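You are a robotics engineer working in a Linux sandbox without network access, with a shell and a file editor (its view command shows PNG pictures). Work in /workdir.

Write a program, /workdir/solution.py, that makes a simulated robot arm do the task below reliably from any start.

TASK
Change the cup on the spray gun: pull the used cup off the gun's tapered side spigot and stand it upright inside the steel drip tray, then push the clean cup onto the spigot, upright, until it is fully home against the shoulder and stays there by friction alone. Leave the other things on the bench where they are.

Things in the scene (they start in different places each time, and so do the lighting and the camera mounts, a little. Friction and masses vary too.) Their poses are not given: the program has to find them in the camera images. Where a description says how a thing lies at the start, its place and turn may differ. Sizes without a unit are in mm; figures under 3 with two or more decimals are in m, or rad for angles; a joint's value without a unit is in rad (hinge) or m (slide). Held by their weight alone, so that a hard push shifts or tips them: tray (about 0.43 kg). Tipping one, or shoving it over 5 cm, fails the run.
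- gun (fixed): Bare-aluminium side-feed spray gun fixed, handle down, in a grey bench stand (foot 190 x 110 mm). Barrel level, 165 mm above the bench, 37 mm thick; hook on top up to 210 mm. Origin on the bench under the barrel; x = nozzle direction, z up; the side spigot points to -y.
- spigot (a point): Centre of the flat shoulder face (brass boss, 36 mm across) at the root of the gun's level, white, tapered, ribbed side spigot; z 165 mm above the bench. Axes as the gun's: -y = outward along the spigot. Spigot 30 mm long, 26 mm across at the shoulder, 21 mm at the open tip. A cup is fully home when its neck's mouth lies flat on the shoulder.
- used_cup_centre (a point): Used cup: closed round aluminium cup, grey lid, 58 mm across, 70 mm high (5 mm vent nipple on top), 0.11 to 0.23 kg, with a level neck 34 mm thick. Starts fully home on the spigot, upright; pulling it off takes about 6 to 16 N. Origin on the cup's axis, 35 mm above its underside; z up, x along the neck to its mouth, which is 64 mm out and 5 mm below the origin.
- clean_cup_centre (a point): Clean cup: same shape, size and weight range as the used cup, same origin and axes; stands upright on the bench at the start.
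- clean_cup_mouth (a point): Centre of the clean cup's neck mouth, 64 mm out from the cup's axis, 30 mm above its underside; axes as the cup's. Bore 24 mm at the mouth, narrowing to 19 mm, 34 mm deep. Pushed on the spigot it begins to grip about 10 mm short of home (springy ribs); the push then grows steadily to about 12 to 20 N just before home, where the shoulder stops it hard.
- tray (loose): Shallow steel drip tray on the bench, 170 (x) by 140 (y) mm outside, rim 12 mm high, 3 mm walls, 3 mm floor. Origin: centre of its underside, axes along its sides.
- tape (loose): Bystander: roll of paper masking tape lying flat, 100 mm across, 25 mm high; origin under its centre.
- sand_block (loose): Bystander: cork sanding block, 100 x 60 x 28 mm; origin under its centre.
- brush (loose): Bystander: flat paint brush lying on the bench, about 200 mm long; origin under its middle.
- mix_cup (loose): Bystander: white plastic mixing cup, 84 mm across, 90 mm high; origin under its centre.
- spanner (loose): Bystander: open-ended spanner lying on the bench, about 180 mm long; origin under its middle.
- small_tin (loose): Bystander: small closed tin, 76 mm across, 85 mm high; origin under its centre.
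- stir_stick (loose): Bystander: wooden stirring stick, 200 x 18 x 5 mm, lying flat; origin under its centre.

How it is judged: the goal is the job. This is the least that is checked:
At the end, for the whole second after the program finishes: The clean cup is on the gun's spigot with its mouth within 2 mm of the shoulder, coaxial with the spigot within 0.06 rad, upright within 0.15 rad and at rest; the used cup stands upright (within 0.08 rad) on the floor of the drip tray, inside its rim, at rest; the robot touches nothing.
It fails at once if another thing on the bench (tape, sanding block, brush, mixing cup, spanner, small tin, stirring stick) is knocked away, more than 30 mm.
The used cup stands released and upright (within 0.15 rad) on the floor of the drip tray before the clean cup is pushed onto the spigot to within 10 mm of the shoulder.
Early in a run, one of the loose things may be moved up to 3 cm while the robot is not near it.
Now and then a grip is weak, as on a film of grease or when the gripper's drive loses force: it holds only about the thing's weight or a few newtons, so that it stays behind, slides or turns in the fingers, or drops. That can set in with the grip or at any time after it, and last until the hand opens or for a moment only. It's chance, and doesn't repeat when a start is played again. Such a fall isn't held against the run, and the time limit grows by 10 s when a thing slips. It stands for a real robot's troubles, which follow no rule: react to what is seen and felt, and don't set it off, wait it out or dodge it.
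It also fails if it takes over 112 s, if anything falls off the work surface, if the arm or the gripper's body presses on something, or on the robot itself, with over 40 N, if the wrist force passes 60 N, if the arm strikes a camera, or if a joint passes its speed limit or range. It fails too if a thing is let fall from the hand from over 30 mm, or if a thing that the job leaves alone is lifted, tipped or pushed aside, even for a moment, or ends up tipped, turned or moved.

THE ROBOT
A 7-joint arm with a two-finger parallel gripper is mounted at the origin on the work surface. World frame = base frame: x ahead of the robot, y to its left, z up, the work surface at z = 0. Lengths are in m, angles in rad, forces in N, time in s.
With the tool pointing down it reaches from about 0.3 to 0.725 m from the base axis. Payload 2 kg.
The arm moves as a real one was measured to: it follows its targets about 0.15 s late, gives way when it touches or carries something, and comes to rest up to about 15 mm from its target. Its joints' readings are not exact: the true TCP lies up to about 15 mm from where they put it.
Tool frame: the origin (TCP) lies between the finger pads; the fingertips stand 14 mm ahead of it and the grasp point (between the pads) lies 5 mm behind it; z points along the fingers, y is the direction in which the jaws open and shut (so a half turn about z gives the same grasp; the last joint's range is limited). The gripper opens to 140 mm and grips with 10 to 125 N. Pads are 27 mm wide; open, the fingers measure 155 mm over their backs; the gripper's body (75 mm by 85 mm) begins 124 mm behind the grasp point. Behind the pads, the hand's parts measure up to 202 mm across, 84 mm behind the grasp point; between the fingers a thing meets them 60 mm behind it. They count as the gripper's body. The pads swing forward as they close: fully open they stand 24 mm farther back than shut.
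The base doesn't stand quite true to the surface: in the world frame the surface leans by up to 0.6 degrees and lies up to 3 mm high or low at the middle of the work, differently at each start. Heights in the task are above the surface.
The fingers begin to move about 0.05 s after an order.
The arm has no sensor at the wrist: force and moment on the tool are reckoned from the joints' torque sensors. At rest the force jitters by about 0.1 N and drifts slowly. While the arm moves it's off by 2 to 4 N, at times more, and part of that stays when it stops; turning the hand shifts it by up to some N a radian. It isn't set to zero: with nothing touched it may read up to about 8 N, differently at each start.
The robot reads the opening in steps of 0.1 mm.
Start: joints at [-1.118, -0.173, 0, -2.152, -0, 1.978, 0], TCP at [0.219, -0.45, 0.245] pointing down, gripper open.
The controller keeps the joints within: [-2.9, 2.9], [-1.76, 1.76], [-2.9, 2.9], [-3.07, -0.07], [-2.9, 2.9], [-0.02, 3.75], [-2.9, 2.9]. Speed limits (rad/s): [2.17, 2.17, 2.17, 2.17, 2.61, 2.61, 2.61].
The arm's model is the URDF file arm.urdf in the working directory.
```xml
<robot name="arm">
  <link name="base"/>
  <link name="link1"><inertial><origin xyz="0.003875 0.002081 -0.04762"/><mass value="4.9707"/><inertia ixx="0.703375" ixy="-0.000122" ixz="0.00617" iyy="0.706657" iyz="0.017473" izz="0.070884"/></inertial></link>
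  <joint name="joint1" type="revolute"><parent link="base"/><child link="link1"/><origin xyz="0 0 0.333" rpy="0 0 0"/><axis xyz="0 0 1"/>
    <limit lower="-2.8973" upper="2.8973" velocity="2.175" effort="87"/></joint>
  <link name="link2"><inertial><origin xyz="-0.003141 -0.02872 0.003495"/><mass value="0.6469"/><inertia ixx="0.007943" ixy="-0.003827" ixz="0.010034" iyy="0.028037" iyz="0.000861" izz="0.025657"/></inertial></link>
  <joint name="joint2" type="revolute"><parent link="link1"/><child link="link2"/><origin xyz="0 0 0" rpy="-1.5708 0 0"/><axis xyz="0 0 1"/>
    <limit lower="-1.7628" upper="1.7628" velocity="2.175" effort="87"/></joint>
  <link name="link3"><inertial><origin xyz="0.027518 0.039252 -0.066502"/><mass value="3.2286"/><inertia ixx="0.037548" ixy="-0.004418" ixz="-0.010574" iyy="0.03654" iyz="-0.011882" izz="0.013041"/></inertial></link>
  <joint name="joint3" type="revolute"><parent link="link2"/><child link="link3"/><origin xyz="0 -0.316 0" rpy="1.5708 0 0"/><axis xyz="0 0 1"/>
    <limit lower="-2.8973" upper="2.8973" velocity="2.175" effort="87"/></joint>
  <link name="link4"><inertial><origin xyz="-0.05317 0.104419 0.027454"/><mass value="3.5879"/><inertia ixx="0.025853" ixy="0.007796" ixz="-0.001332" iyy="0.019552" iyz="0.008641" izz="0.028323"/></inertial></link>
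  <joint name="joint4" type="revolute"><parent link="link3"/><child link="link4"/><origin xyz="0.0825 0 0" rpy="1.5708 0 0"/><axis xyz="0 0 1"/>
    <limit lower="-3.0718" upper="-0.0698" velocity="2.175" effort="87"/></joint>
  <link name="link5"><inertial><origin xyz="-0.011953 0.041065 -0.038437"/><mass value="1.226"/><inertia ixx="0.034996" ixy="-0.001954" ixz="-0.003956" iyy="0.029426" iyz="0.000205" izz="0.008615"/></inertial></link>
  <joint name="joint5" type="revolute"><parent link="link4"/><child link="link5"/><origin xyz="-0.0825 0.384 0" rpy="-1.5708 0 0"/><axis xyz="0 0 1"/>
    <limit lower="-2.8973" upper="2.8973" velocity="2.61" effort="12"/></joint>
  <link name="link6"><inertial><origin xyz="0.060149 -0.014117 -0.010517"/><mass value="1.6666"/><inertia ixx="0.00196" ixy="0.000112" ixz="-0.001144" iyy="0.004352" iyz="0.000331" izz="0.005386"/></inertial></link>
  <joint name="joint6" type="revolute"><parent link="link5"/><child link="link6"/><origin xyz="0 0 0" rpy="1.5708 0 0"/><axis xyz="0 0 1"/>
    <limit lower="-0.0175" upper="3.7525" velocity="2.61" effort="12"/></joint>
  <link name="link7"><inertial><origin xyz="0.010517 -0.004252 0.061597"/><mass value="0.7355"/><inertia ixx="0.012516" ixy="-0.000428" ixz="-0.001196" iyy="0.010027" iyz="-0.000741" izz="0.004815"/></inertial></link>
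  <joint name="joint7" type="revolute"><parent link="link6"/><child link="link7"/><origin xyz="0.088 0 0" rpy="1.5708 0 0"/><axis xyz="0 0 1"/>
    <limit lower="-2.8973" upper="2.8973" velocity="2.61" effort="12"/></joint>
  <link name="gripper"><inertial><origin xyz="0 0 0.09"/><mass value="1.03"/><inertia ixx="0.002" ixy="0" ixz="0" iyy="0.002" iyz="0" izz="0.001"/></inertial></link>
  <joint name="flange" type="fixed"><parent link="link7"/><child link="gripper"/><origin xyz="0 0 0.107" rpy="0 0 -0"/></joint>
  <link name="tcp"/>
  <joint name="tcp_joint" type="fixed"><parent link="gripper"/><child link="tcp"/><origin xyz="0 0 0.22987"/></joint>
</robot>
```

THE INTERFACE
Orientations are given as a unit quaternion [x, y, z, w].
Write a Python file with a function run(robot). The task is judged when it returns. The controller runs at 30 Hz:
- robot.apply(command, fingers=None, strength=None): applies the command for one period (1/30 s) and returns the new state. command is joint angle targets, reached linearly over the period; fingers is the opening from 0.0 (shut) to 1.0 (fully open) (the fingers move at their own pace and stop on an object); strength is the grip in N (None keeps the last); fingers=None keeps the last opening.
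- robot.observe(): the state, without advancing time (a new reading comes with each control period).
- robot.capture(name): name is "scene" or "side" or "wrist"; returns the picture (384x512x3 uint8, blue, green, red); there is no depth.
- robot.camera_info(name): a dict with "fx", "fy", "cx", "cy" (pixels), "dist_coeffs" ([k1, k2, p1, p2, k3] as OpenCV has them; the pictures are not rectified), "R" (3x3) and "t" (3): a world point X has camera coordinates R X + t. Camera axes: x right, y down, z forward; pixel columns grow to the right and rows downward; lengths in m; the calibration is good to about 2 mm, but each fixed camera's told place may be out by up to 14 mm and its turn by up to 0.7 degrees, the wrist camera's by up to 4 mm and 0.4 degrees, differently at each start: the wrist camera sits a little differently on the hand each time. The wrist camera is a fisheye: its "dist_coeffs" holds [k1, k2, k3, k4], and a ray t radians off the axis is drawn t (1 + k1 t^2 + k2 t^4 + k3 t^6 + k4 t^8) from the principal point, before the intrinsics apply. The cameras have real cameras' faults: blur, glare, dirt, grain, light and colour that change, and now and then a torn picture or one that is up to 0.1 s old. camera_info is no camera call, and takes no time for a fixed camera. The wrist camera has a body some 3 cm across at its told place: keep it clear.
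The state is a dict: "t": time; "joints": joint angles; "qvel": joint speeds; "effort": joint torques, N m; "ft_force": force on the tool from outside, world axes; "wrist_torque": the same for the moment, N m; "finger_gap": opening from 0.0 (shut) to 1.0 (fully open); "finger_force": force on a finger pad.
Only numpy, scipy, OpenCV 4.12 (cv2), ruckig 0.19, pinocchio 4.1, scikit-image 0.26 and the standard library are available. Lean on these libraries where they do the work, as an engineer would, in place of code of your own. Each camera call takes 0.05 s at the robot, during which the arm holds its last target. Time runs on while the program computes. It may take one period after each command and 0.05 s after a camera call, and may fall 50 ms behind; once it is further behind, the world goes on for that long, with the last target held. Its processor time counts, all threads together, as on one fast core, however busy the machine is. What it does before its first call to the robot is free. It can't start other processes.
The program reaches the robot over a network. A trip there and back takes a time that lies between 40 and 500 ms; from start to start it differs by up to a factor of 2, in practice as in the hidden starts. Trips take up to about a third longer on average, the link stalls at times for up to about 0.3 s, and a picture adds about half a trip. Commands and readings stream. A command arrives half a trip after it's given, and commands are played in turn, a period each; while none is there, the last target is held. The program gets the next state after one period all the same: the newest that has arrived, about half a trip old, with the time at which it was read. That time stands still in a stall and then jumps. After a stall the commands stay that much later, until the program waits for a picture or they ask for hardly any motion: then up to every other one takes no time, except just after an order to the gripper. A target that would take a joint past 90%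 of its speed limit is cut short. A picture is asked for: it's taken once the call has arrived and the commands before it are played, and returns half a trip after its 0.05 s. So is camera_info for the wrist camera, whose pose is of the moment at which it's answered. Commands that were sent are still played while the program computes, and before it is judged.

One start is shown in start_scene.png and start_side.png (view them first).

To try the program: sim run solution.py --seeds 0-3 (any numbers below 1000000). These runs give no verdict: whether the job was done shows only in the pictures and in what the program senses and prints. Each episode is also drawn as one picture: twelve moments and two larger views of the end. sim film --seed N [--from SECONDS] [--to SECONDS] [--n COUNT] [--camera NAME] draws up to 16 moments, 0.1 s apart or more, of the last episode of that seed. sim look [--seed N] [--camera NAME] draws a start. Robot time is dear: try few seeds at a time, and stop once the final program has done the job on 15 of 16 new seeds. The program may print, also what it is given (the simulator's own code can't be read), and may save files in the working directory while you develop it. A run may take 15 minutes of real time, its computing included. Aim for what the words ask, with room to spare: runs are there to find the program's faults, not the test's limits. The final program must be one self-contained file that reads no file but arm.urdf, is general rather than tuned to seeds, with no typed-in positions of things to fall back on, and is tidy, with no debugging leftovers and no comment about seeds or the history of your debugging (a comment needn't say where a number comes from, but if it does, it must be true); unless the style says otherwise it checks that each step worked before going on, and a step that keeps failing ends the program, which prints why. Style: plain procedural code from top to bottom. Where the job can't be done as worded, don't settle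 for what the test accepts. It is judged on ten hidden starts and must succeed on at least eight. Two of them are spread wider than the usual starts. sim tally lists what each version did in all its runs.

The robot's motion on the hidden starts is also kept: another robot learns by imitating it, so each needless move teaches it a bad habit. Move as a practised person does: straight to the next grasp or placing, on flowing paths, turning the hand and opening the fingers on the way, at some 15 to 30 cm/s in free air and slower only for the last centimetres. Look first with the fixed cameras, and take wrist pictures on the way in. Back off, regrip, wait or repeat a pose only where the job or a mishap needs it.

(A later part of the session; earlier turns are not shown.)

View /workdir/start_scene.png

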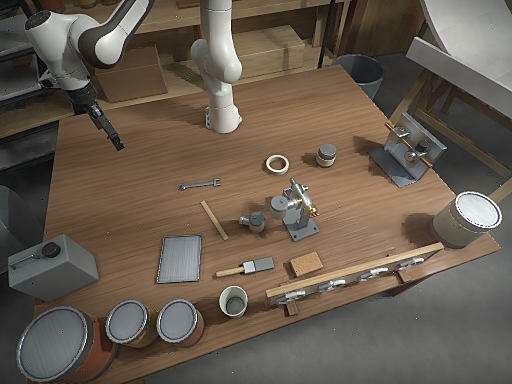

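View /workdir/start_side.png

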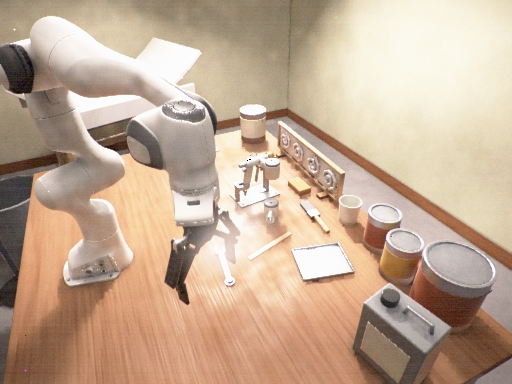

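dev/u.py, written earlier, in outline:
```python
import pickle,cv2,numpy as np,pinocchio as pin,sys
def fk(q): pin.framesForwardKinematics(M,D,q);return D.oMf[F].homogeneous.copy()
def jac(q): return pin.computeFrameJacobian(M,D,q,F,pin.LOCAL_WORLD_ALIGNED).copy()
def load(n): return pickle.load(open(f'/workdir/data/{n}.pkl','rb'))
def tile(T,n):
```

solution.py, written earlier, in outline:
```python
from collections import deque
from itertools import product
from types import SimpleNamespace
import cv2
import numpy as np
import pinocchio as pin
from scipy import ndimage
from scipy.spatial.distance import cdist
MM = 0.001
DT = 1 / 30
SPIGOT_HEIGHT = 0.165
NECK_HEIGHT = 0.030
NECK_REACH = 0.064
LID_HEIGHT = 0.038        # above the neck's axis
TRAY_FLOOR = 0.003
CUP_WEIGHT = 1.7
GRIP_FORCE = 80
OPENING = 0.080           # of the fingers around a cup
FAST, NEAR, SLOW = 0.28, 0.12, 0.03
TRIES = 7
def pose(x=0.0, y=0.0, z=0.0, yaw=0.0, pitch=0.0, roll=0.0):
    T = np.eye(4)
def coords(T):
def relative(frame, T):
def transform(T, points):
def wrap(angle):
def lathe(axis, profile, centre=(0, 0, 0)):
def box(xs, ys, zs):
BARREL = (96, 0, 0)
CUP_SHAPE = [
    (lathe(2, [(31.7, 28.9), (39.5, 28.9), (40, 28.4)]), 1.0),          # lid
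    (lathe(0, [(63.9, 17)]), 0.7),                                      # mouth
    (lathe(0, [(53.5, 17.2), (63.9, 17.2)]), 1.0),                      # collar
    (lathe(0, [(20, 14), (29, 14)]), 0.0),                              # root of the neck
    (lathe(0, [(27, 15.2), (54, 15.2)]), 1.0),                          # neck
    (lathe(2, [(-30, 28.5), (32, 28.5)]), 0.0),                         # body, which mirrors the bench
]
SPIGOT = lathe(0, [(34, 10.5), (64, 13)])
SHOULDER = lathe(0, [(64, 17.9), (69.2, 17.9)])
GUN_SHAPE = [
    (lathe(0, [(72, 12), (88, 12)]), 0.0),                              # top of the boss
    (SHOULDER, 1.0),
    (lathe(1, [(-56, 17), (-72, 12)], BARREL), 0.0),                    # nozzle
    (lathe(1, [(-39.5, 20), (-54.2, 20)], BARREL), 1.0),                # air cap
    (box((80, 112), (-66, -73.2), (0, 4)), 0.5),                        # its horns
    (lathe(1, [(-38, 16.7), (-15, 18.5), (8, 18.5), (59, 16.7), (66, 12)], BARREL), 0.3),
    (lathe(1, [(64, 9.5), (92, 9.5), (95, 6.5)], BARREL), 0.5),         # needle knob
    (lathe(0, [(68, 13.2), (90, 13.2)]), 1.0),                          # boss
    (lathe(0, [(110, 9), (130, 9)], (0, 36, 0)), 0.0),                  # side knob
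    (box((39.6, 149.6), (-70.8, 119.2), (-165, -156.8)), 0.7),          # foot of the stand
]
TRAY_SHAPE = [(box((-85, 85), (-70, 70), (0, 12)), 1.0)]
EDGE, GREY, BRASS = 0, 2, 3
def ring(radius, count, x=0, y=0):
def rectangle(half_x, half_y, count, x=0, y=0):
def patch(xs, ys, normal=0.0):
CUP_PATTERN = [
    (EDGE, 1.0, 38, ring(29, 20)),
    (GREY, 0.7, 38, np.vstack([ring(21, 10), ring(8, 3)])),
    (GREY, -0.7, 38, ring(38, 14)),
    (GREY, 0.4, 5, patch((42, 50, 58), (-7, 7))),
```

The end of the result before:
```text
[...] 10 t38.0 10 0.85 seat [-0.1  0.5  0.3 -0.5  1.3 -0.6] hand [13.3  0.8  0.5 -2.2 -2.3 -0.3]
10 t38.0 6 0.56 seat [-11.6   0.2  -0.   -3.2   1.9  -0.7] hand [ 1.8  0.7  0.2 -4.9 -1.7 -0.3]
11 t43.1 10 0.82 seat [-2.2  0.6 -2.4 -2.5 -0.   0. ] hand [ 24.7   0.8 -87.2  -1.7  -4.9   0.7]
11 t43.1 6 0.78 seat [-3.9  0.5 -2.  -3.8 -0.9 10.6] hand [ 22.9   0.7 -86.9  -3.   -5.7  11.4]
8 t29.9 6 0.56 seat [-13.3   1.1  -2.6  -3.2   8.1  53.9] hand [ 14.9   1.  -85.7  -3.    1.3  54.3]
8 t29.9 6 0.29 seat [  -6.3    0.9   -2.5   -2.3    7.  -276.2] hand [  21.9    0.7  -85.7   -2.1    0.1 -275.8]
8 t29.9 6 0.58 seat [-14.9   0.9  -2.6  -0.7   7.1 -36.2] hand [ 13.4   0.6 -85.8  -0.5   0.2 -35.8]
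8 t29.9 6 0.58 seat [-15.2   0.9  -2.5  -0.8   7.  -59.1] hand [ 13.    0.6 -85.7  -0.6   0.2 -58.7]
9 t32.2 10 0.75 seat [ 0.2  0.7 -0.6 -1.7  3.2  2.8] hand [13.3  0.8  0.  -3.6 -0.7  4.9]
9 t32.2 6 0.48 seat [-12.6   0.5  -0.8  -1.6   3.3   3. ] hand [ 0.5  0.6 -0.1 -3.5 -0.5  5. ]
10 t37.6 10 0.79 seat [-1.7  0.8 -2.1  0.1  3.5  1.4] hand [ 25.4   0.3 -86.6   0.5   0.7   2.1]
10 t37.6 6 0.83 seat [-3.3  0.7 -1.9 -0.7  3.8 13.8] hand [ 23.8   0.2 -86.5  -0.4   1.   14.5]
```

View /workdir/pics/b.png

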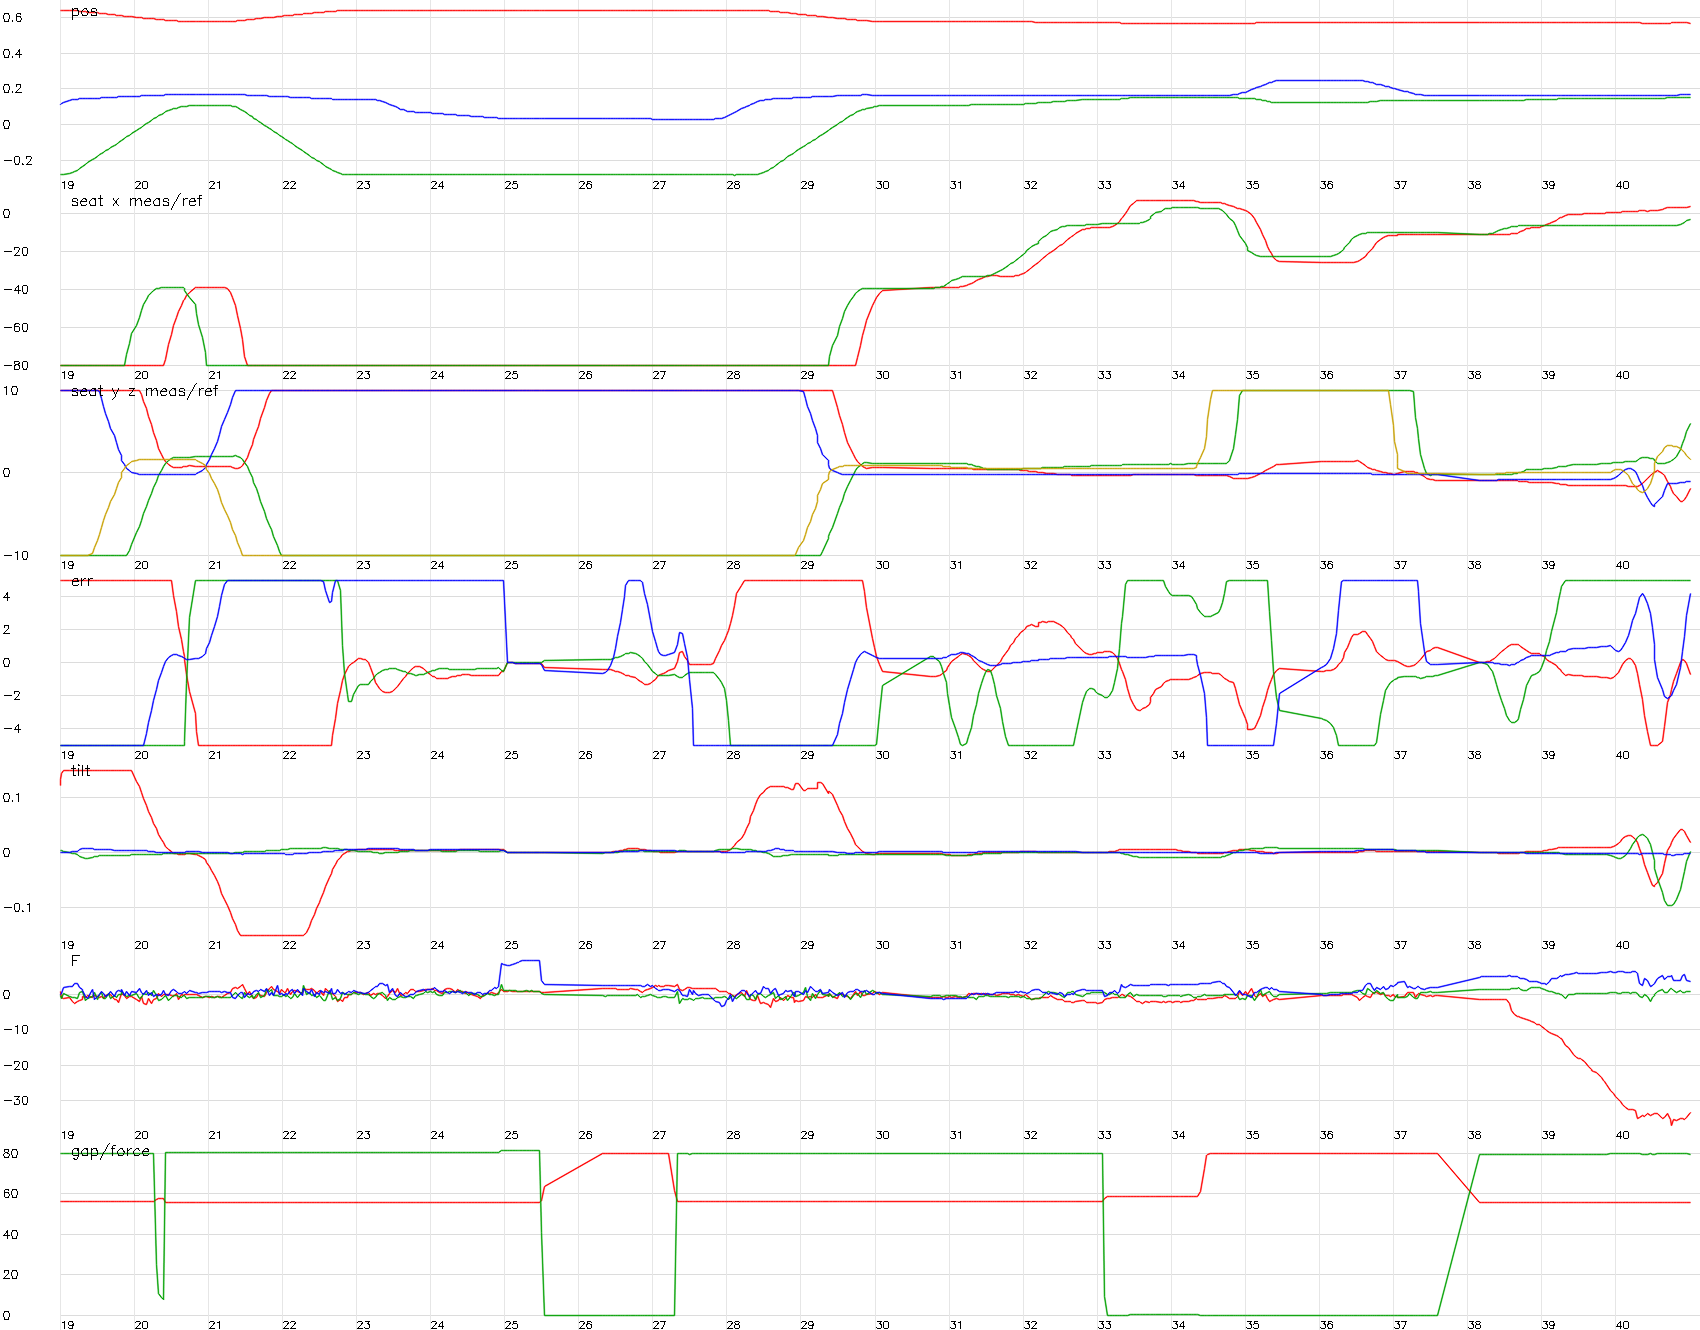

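```bash
cd /workdir; cat > dev/t6.py <<'E'
from u import *
import solution as S,types
for n,ids in(('push_103',(9,10)),('push_105',(8,9))):
    o=load(n)
    for i in ids:
        _,_,cam,(seat,m)=[f for f in o['fits'] if f[0]==i and f[1]==10][0];st=o['pics'][i][2];arm=types.SimpleNamespace(state=st,hand=S.hand_pose(st['joints']));v=S.make_view(o['pics'][i][1],o['info']['wrist'],cam)
        r=[]
        for sag in(0,.02,.04,.06,.08,.11,.14):
            c,m=S.fit(v,S.CUP_SHAPE,seat@S.pose(.045,pitch=-sag)@S.pose(-.057),S.ON_SPIGOT,cover=S.finger_cover(arm)+[S.transform(seat,S.SHOULDER)]);r.append('%.2f:%.2f(%.1f)'%(sag,m,S.relative(seat,c)[0,3]*1e3))
        print(n,i,*r)
E
python3 dev/t6.py; sed -n '/^# -* finding the things/,$p' solution.py; awk 'length>120' solution.py; wc -l solution.py
```

```text
push_103 9 0.00:0.80(-12.4) 0.02:0.80(-12.1) 0.04:0.81(-11.9) 0.06:0.84(-11.5) 0.08:0.84(-11.1) 0.11:0.85(-10.6) 0.14:0.81(-10.1)
push_103 10 0.00:0.54(-11.4) 0.02:0.53(-10.5) 0.04:0.57(-10.1) 0.06:0.62(-9.8) 0.08:0.71(-9.7) 0.11:0.70(-9.5) 0.14:0.71(-8.9)
push_105 8 0.00:0.60(-11.9) 0.02:0.60(-11.8) 0.04:0.66(-12.0) 0.06:0.80(-11.9) 0.08:0.82(-11.8) 0.11:0.82(-11.2) 0.14:0.81(-10.9)
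push_105 9 0.00:0.52(-13.2) 0.02:0.50(-12.6) 0.04:0.49(-12.2) 0.06:0.51(-11.8) 0.08:0.52(-11.3) 0.11:0.56(-10.5) 0.14:0.63(-9.9)
# ---------------------------------------------------------------- finding the things

MATCHED = 0.55  # share of an outline that must lie on edges
LOOSE = (0.02, 0.02, 0.02, 0.02, 0.02, 0.2)
UPRIGHT = (0.01, 0.01, 0.01, 0.003, 0.003, 0.2)
ON_SPIGOT = (0.01, 0.0003, 0.0005, 0.05, 0.005, 0.005)
GRIPPED_ON_SPIGOT = (0.01, 0.0003, 0.0005, 0.002, 0.003, 0.005)


def fit_cup(view, start, cover, spread=UPRIGHT):
    """Fit a cup, then retry with the neck turned to either side, as its highlights can pass for its edges."""
    fits = [fit(view, CUP_SHAPE, start, spread, cover=cover)]
    for turn in (-0.07, 0.07, -0.14, 0.14, -0.21, 0.21):
        fits.append(fit(view, CUP_SHAPE, fits[0][0] @ pose(yaw=turn), spread, start, cover, (2.5, 1.5, 1.2, 1.2)))
    return max(fits, key=lambda item: item[1])


def lid_of(cup):
    return cup[:3, 3] + (0, 0, LID_HEIGHT)


def placed(T, spheres):
    return np.c_[transform(T, spheres[:, :3]), spheres[:, 3]]


def upright(bench, position, yaw):
    """A pose that stands square to the bench, whose lean is known from the gun."""
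    T = bench.seat @ pose(yaw=yaw - coords(bench.seat)[3])
    T[:3, 3] = position
    return T


def cup_candidates(view, other_view, taken):
    """Places that look like a standing cup, with their scores. The other view marks down flat look-alikes."""
    found = []
    for _ in range(3):
        rough, _ = search_bench(view, CUP_PATTERN, NECK_HEIGHT, taken=taken + [lid_of(cup) for _, cup in found])
        cup, score = search_near(view, CUP_PATTERN, rough, 0.006, 0.3)
        found.append((score + 0.7 * search_near(other_view, CUP_PATTERN, cup, 0.024, 0.5)[1], cup))
    return found


def likeliest_first(candidates):
    """The poses of those candidates within reach that score well and nearly as well as the best."""
    ranked = sorted((item for item in candidates if np.linalg.norm(item[1][:2, 3]) < 0.76), key=lambda item: -item[0])
    return [cup for score, cup in ranked if score > max(0.55, ranked[0][0] - 0.15)]


def tall_bystanders(view, taken):
    """Spheres around the things that stand high enough for the finger links to meet."""
    spheres = np.empty((0, 4))
    for radius, height in TALL_BYSTANDERS:
        pattern = [(EDGE, 1.0, height, ring(radius, 24)), (GREY, 0.7, height, ring(radius - 8, 16)),
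                   (GREY, 0.3, height, ring(12, 4)), (GREY, -0.7, height, ring(radius + 9, 16))]
        thing, score = search_bench(view, pattern, 0.0, 0.01, taken)
        if score > 0.5:
            taken = taken + [thing[:3, 3] + (0, 0, height * MM)]
            spheres = np.vstack([spheres, placed(thing, rod((0, 0, 20), (0, 0, height - 20), radius + 4))])
    return spheres


def survey(arm):
    """Find the gun, the tray, the clean cup and the tall bystanders with the fixed cameras."""
    for _ in range(TRIES):
        scene, side = fixed_view(arm, "scene"), fixed_view(arm, "side")
        seat, gun_score = search_bench(scene, GUN_PATTERN, SPIGOT_HEIGHT)
        tray, tray_score = search_bench(scene, TRAY_PATTERN, 0.0, np.pi)
        cups = likeliest_first(cup_candidates(scene, side, [lid_of(seat)]))
        if gun_score > 0.4 and tray_score > 0.5 and cups:
            obstacles = tall_bystanders(scene, [lid_of(seat), lid_of(cups[0])])
            return SimpleNamespace(seat=seat, tray=tray, cups=cups, obstacles=obstacles, cup_fell=False)
    raise RuntimeError("the fixed cameras don't show the gun, the tray and the clean cup")


def locate_gun(arm, bench):
    """From above the used cup, measure the gun, and shift all that the scene camera found to agree."""
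    for _ in range(TRIES):
        view = wrist_view(arm)
        rough, _ = search_near(view, GUN_PATTERN, bench.seat, 0.055, 0.3)
        seat, share = fit(view, GUN_SHAPE[:2] + CUP_SHAPE + GUN_SHAPE[2:], rough, LOOSE, cover=finger_cover(arm))
        if share > MATCHED:
            shift = pose(*(seat - bench.seat)[:3, 3])
            bench.seat, bench.tray = seat, shift @ bench.tray
            bench.cups, bench.obstacles = [shift @ cup for cup in bench.cups], placed(shift, bench.obstacles)
            return
    raise RuntimeError("the wrist camera doesn't find the gun")


def cup_on_spigot(arm, bench):
    """Look at the spigot. Returns the pose of the cup on it, if any, and that pose in the seat's frame."""
    for _ in range(2):
        view = wrist_view(arm)
        seat, share = fit(view, GUN_SHAPE, bench.seat, LOOSE, cover=cup_cover(bench.seat @ pose(-0.005)))
        if share < MATCHED:
            continue
        cover = finger_cover(arm) + [transform(seat, SHOULDER)]
        best, best_share = None, MATCHED
        for roll, out in product((0, 0.3, -0.3), (0, 0.008, 0.016)):
            cup, share = fit(view, CUP_SHAPE, seat @ pose(-out, roll=roll), ON_SPIGOT, cover=cover)
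            if share > best_share:
                best, best_share = cup, share
            if share > 0.7:
                break
        if best is not None:
            return best, relative(seat, best)
    return None, None


def standing_cup(arm, bench, view, guess, radius):
    """The pose of a cup that stands near the guess, or None."""
    rough, _ = search_near(view, CUP_PATTERN, guess, radius, np.pi)
    cup, share = fit_cup(view, upright(bench, rough[:3, 3], coords(rough)[3]), finger_cover(arm))
    least = 0.73 if bench.cup_fell else MATCHED  # a cup on its side matches much of the outline too
    return cup if share > least and abs(cup[2, 3] - guess[2, 3]) < 0.025 else None


def cup_in_hand(arm, view, expected):
    """The held cup's pose in the hand (None if it can't be made out) and whether it has slipped."""
    cover = finger_cover(arm)
    cup, share = fit_cup(view, arm.hand @ expected, cover)
    shift = np.linalg.norm(relative(arm.hand @ expected, cup)[:3, 3])
    if share > 0.62 and shift < 0.008:
        return relative(arm.hand, cup), False
    slipped = shift >= 0.008
    for ahead, down, nod in product((0, 0.01), (0, 0.015), (0, 0.3)):
        other, other_share = fit(view, CUP_SHAPE, arm.hand @ pose(ahead, 0, -down, pitch=nod) @ expected,
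                                 (0.01, 0.001, 0.01, 0.003, 0.2, 0.3), cover=cover, windows=(7, 6, 5, 4, 3, 2, 1.2))
        if other_share > share + (0 if slipped else 0.08):
            cup, share, slipped = other, other_share, True
    return (relative(arm.hand, cup), slipped) if share > 0.45 else (None, True)


# ---------------------------------------------------------------- choosing grasps and ways

def raised(target, height):
    return target + (0, 0, height, 0, 0, 0)


def clearance(targets, spheres, points=HAND_POINTS):
    return min((cdist(transform(pose(*target), points), spheres[:, :3]) - spheres[:, 3]).min()
               for target in targets)


def first_clear(bench, targets, spare=0.016):
    """The first of the hand targets that can be reached from above with room to spare, else the roomiest."""
    spheres = np.vstack([placed(bench.seat, GUN_SPHERES), bench.obstacles])
    best, most = None, -np.inf
    for target in targets:
        if abs(last_joint(target)) > LAST_JOINT_RANGE or spare_reach(raised(target, 0.11)) < 0.015:
            continue
        room = clearance([raised(target, height) for height in (0, 0.03, 0.06, 0.1)], spheres)
        if room > spare:
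            return target
        if room > most:
            best, most = target, room
    if best is None:
        raise RuntimeError("the arm can't bring the hand into a fitting pose")
    return best


def choose_grasp(bench, cup, planned=None):
    """Hand coordinates for a standing cup: square on, or twisted and leant as room and joint range ask.

    planned: the grasp chosen before the cup was measured closely, which is departed from reluctantly.
    """
    options = []
    for twist, lean in product((0, -0.1, 0.1, -0.2, 0.2, -0.3, 0.3, -0.42, 0.42), (0, -0.15, 0.15, -0.3, 0.3, -0.45)):
        grip = pose(yaw=twist, pitch=lean)
        at_gun = hand_coords(bench.seat @ grip)
        if abs(last_joint(at_gun)) < LAST_JOINT_RANGE and spare_reach(at_gun) > 0.003:
            target = hand_coords(cup @ grip)
            departure = 0 if planned is None else abs(target - planned)[3:] @ (0.7, 1.5, 1.5)
            options.append((abs(twist) + 3 * abs(lean) + departure, target))
    targets = [target for _, target in sorted(options, key=lambda option: option[0])]
    return first_clear(bench, targets) if planned is None else first_clear(bench, targets, spare=0.008)


def spot_in_tray(bench, yaw):
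    """Where the cup stands with body and neck together in the middle of the tray."""
    return upright(bench, bench.tray[:3, 3], yaw) @ pose(-0.014, 0, TRAY_FLOOR + NECK_HEIGHT)


def way_between(bench, start, goal, held=None):
    """Legs from start to goal: straight, or turning the hand farther from the gun if it would come close."""
    points = HAND_POINTS if held is None else np.vstack([HAND_POINTS, transform(held, CUP_POINTS)])
    if clearance(np.linspace(start, goal, 20), placed(bench.seat, GUN_SPHERES), points) > 0.025:
        return [(goal, FAST)]
    outward = np.r_[-bench.seat[:3, 0], 0, 0, 0]
    away = [end + outward * max(0, relative(bench.seat, pose(*end))[0, 3] + 0.08) for end in (start, goal)]
    return [(away[0], FAST), (away[1], FAST), (goal, NEAR)]


# ---------------------------------------------------------------- the steps of the job

def above_seat(bench):
    """Where the hand looks down on gun and cup from, drawn in if the arm would be stretched."""
    target = hand_coords(bench.seat @ pose(-0.025, 0, 0.085))
    target[:2] *= 1 + min(0, spare_reach(target) - 0.01) / np.linalg.norm(target[:2])
    return target


def grip_on_spigot(arm, bench, cup):
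    """Come down on the cup on the spigot, grip it and measure the gun. Returns the cup's pose in the hand."""
    arm.opening = OPENING
    move(arm, (hand_coords(cup @ pose(z=0.06)), NEAR), (hand_coords(cup), NEAR))
    for _ in range(TRIES):
        close_fingers(arm)
        view = wrist_view(arm)
        relax(arm)
        if hold_until(arm, lambda: holds_firmly(arm), 0, touching=True):
            break
        print("The grip on the spigot's cup is weak: gripping again.")
        open_fingers(arm)
    else:
        raise RuntimeError("the fingers get no firm grip on the cup on the spigot")
    seat, seat_share = fit(view, GUN_SHAPE, bench.seat, LOOSE, cover=cup_cover(cup @ pose(-0.005)))
    seen, share = fit(view, CUP_SHAPE, seat @ relative(bench.seat, cup), GRIPPED_ON_SPIGOT,
                      cover=finger_cover(arm) + [transform(seat, SHOULDER)], windows=(3, 2, 1.5, 1.2))
    if min(share, seat_share) < MATCHED:
        return np.eye(4)
    # The cup is midway between the pads, so a sideways offset is an error of the camera mount.
    held = relative(arm.hand, seen)
    correction = pose(y=-held[1, 3])
    arm.mount = correction @ arm.mount
    bench.seat = arm.hand @ correction @ relative(arm.hand, seat)
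    return correction @ held


def pick_from_bench(arm, bench, candidates):
    """Go to the first candidate that the wrist camera confirms and grip it. Returns its pose and its grip."""
    for guess in candidates:
        grasp = choose_grasp(bench, guess)
        for _ in range(TRIES):
            above = raised(grasp, 0.095) - 0.02 * np.r_[np.cos(grasp[3]), np.sin(grasp[3]), 0, 0, 0, 0]
            astride = np.linalg.norm((arm.target - grasp)[:3]) < 0.02 and abs(arm.target - grasp)[3] < 0.3
            if not astride:
                up = raised(arm.target, max(0, above[2] - arm.target[2]))
                move(arm, (up, 0.2), *way_between(bench, up, above))
            cup = standing_cup(arm, bench, wrist_view(arm), guess, 0.065)
            if cup is None:
                cup = standing_cup(arm, bench, wrist_view(arm), guess, 0.09)
            if cup is None:
                break
            guess, grasp = cup, choose_grasp(bench, cup, grasp)
            if abs(grasp[3] - above[3]) > 0.7 or abs(relative(arm.hand, cup)[1, 3]) > 0.045:
                continue
            move(arm, (raised(grasp, 0 if astride else 0.07), NEAR), (grasp, NEAR))
            close_fingers(arm)
            if hold_until(arm, lambda: holds_firmly(arm), 0.5, touching=True):
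                arm.weight, bench.cup_fell = CUP_WEIGHT, False
                held = relative(arm.hand, cup)
                held[1, 3] = 0
                return arm.hand @ held, held
            print("No firm grip on the standing cup: trying again.")
            open_fingers(arm)
        if cup is not None:
            raise RuntimeError("the fingers get no firm grip on the standing cup")
    raise RuntimeError("no upright cup is to be found; one that lies on its side can't be righted")


def lost_cup_candidates(arm, bench, other_cup):
    """Where a cup that left the fingers may stand, leaving out the other cup."""
    bench.cup_fell = True
    scene, wrist = fixed_view(arm, "scene"), wrist_view(arm)
    taken = [lid_of(other_cup)]
    found = cup_candidates(scene, wrist, taken) + cup_candidates(wrist, scene, taken)
    return likeliest_first([(score, cup) for score, cup in found
                            if np.linalg.norm(cup[:2, 3] - other_cup[:2, 3]) > 0.055])


def set_down(arm, spot, held, doubt):
    """Lower the held cup until the surface stops it, and let go. It may hang lower than thought by `doubt`."""
    down = hand_coords(spot @ np.linalg.inv(held))
    height = arm.target[2] - down[2]
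    unloaded = arm.state["ft_force"][2]
    move(arm, (raised(down, min(height, 0.05)), 0.18), (raised(down, min(height, doubt)), NEAR),
         (raised(down, -0.006), SLOW), touching=True, as_long_as=lambda arm: arm.state["ft_force"][2] < unloaded + 10)
    for _ in range(TRIES):
        hold_until(arm, lambda: np.abs(arm.state["qvel"]).max() < 0.012, 0.1, touching=True)
        if arm.hand[2, 3] - arm.target[2] > 0.002 or not holds_firmly(arm):
            break
        move(arm, (raised(arm.target, -0.004), SLOW), touching=True)
    if arm.hand[2, 3] > down[2] + 0.055:
        raise RuntimeError("something is in the way of the cup")
    relax(arm)
    open_fingers(arm)


def over_tray(arm, bench, held):
    """Hand coordinates above the tray, turned part of the way towards the grasp of the clean cup."""
    following = choose_grasp(bench, bench.cups[0])
    before, after = (np.linalg.norm(end[:2] - bench.tray[:2, 3]) for end in (arm.target, following))
    yaw = arm.target[3] + (following[3] - arm.target[3]) * before / (before + after)
    options = [hand_coords(spot_in_tray(bench, yaw + turn) @ np.linalg.inv(held))
               for turn in sorted(np.arange(-1.5, 1.6, 0.25), key=abs)]
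    return raised(first_clear(bench, options), 0.11)


def pull_off(arm, bench, cup):
    """Grip the used cup, pull until it gives and carry it over the tray. Returns its grip, None if lost."""
    held = grip_on_spigot(arm, bench, cup)
    over = over_tray(arm, bench, held)
    start, outward, force = arm.hand, -bench.seat[:3, 0], 0.0
    clear = hand_coords(bench.seat @ pose(-0.075) @ np.linalg.inv(held))
    legs = way_between(bench, clear, over, held)
    while relative(start, arm.hand)[0, 3] > -0.002 - FLEX * force and force < 36 and holds_firmly(arm):
        force += DT * (20 if force < 6 else 10)
        drive(arm, arm.target, force * outward, touching=True)
    if force >= 36 or not holds_firmly(arm):
        move(arm, (arm.target, SLOW), push=force * outward)
        if force >= 36:
            raise RuntimeError("the used cup doesn't come off")
        return None
    arm.weight = CUP_WEIGHT
    return held if move(arm, (clear, NEAR), *legs, push=force * outward, as_long_as=holds_cup) else None


def carry_to_tray(arm, bench, candidates):
    """Pick a standing cup and carry it over the tray. Returns its grip, None if lost."""
    _, held = pick_from_bench(arm, bench, candidates)
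    up = raised(arm.target, 0.11)
    legs = way_between(bench, up, over_tray(arm, bench, held), held)
    return held if move(arm, (up, 0.2), *legs, as_long_as=holds_cup) else None


def stand_in_tray(arm, bench, held):
    """From above the tray, stand the held cup in it. Returns the cup's pose if it is seen to stand there."""
    for _ in range(TRIES):
        view = wrist_view(arm)
        if not holds_cup(arm):
            return None
        rough, _ = search_near(view, TRAY_PATTERN, bench.tray, 0.065, 0.4)
        tray, share = fit(view, TRAY_SHAPE, rough, (0.02, 0.02, 0.01, 0.01, 0.01, 0.2),
                          cover=finger_cover(arm) + cup_cover(arm.hand @ held))
        if share > 0.65:
            break
    else:
        raise RuntimeError("the wrist camera doesn't find the tray")
    bench.tray = tray
    seen, slipped = cup_in_hand(arm, view, held)
    held = held if seen is None else seen
    spot = spot_in_tray(bench, coords(arm.hand @ held)[3])
    set_down(arm, spot, held, doubt=0.04 if slipped else 0.01)
    for _ in range(2):
        view = wrist_view(arm)
        cup, share = fit(view, CUP_SHAPE, spot, UPRIGHT, cover=finger_cover(arm))
        if share < 0.5:
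            cup = standing_cup(arm, bench, view, spot, 0.025)
        if cup is not None:
            return cup
    return None


def remove_used_cup(arm, bench):
    """Take the used cup from the gun to the tray. Returns its pose there."""
    arm.opening = 0.1
    move(arm, (above_seat(bench), FAST))
    locate_gun(arm, bench)
    held = pull_off(arm, bench, bench.seat)
    for _ in range(TRIES):
        cup = None if held is None else stand_in_tray(arm, bench, held)
        if cup is not None:
            bench.obstacles = np.vstack([bench.obstacles, placed(cup, CUP_SPHERES)])
            return cup
        print("The used cup is neither firmly held nor standing in the tray: looking for it.")
        open_fingers(arm)
        if np.linalg.norm(arm.hand[:3, 3] - bench.seat[:3, 3]) < 0.22 and arm.hand[2, 3] > 0.1:
            move(arm, (raised(arm.target, bench.seat[2, 3] + 0.07 - arm.target[2]), 0.2), (above_seat(bench), FAST))
            cup, offset = cup_on_spigot(arm, bench)
        elif arm.hand[2, 3] < 0.1:
            move(arm, (raised(arm.target, 0.1), 0.2))
        if cup is not None:
            held = pull_off(arm, bench, bench.seat @ pose(offset[0, 3]))
        else:
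            held = carry_to_tray(arm, bench, lost_cup_candidates(arm, bench, bench.cups[0]))
    raise RuntimeError("the used cup keeps getting away")


def on_axis(seat, held, depth, aside=0.0, up=0.0):
    """Hand coordinates that put the held cup on the spigot's axis; depth is 0 when home."""
    return hand_coords(seat @ pose(depth, aside, up) @ np.linalg.inv(held))


def mouth_offset(arm, seat, held):
    """Where the held cup's mouth is, from the centre of the shoulder."""
    return relative(seat @ pose(NECK_REACH), arm.hand @ held @ pose(NECK_REACH))[:3, 3]


def measure_at_tip(arm, bench, held):
    """With the mouth just off the spigot, measure the seat and the grip. The grip is None if it has slipped."""
    for _ in range(2):
        view = wrist_view(arm)
        if not holds_firmly(arm):
            break
        seen, slipped = cup_in_hand(arm, view, held)
        if slipped:
            continue
        seat, share = fit(view, [(SPIGOT, 1.0)] + GUN_SHAPE, bench.seat, LOOSE, cover=cup_cover(arm.hand @ seen))
        # The earlier measurement counts as much as this one if the hand is turned as it was then.
        alike = np.linalg.norm(pin.log3(seen[:3, :3].copy())) < 0.13
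        trust = 0.0 if share < MATCHED else 0.5 if alike else 1.0
        return pin.SE3.Interpolate(pin.SE3(bench.seat), pin.SE3(seat), trust).homogeneous, seen
    return bench.seat, None


def slide_on(arm, bench, held):
    """Line the mouth up and slide it over the spigot's tip. Returns the seat and the grip, None on failure."""
    for aim in MM * np.array([(0, 0), (0, 2), (0, -2), (2, 0), (-2, 0)]):
        seat, held = measure_at_tip(arm, bench, held)
        if held is None:
            break
        move(arm, (on_axis(seat, held, -0.035, *aim), 2 * SLOW))
        hold_until(arm, lambda: np.linalg.norm(mouth_offset(arm, seat, held)[1:] - aim) < 0.0007, 2)
        unloaded = np.array(arm.state["ft_force"])

        def entered():
            return mouth_offset(arm, seat, held)[0] > -0.022

        def runs_free(arm):
            return entered() or (unloaded - arm.state["ft_force"]) @ seat[:3, 0] < 7

        if holds_firmly(arm):
            move(arm, (on_axis(seat, held, -0.008, *aim), SLOW), touching=True, as_long_as=runs_free)
            if hold_until(arm, entered, 0.2, touching=True):
                return seat, held
            print("The mouth butts against the spigot's tip: measuring again.")
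        move(arm, (on_axis(seat, held, -0.043), NEAR), touching=True)
    return seat, None


def push_home(arm, seat, held):
    """Push the cup on, rocking it if it binds. Returns whether the shoulder was felt to stop it.

    The push only grows as the cup resists, so that sliding pads don't shoot off it.
    """
    inward = seat[:3, 0]
    unloaded = np.array(arm.state["ft_force"])
    lead_in = plan(arm.target, [(on_axis(seat, held, -0.007), SLOW)])
    mouth = held @ pose(NECK_REACH)
    force, rocking, stopped = 0.0, 0.0, 0
    for step in range(int(6 / DT)):
        felt = (unloaded - arm.state["ft_force"]) @ inward
        depth = mouth_offset(arm, seat, held)[0] - FLEX * felt
        stopped = stopped + 1 if felt > 25 and depth > -0.0013 else 0
        if stopped >= 3 or not holds_firmly(arm) or depth > 0.003 + 0.0001 * felt:
            break
        force = max(force, min(force + 28 * DT, 5.5 + 1.5 * felt + 4 * step * DT, 38))
        if felt > 25 and not stopped:
            rocking = min(rocking + 0.003, 0.05)
        rock = pose(yaw=rocking * np.cos(8 * step * DT), pitch=rocking * np.sin(8 * step * DT))
        hand = pose(*lead_in[min(step, len(lead_in) - 1)]) @ mouth @ rock @ np.linalg.inv(mouth)
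        drive(arm, hand_coords(hand), force * inward, touching=True)
    move(arm, (on_axis(seat, held, np.clip(depth, -0.007, 0.001)), NEAR), touching=True, push=force * inward)
    return stopped >= 3


def bring_to_spigot(arm, bench, candidates):
    """Pick the clean cup and slide it onto the spigot. Returns its former place, the seat and the grip or None."""
    place, held = pick_from_bench(arm, bench, candidates)
    up, before = raised(arm.target, 0.11), on_axis(bench.seat, held, -0.075)
    legs = [(up, 0.2), *way_between(bench, up, before, held), (on_axis(bench.seat, held, -0.041), NEAR)]
    if move(arm, *legs, as_long_as=holds_firmly):
        seat, seen = slide_on(arm, bench, held)
        if seen is not None:
            return place, seat, seen
        back = [(before, NEAR), *way_between(bench, before, up, held)]
    elif np.linalg.norm(arm.target[:2] - up[:2]) > 0.02:
        back = way_between(bench, arm.target, up, held)
    else:
        back = []
    if holds_cup(arm):
        print("The clean cup sits badly in the fingers: putting it down to grip it anew.")
        if not back or move(arm, *back, as_long_as=holds_cup):
            set_down(arm, place, held, doubt=0.04)
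    open_fingers(arm)
    return place, bench.seat, None


def fit_clean_cup(arm, bench, used_cup):
    """Take the clean cup to the gun and push it home, until it is seen to stay there."""
    candidates, cup = bench.cups, None
    for _ in range(TRIES):
        if cup is None:
            place, seat, held = bring_to_spigot(arm, bench, candidates)
        else:
            held = grip_on_spigot(arm, bench, cup)
            seat = bench.seat
        if held is not None:
            stopped = push_home(arm, seat, held)
            open_fingers(arm)
            move(arm, (raised(arm.target, 0.03), NEAR), (above_seat(bench), 0.2))
            cup, offset = cup_on_spigot(arm, bench)
            if cup is not None:
                depth, roll = coords(offset)[[0, 5]]
                if stopped and depth > -0.003 and abs(roll) < 0.1:
                    return
                print("The clean cup isn't surely home: gripping it to push again.")
                cup = bench.seat @ pose(depth)
                continue
        if held is None and np.linalg.norm(arm.hand[:2, 3] - place[:2, 3]) < 0.06:
            candidates = [place]
        else:
            print("The clean cup is neither in the hand nor on the spigot: looking for it.")
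            candidates = lost_cup_candidates(arm, bench, used_cup)
    raise RuntimeError("the clean cup won't go home")


def run(robot):
    arm = connect(robot)
    try:
        bench = survey(arm)
        used_cup = remove_used_cup(arm, bench)
        fit_clean_cup(arm, bench, used_cup)
        print("Done: the used cup stands in the tray and the clean cup is home.")
    except RuntimeError as reason:
        print(f"Stopped: {reason}.")
1105 solution.py
```

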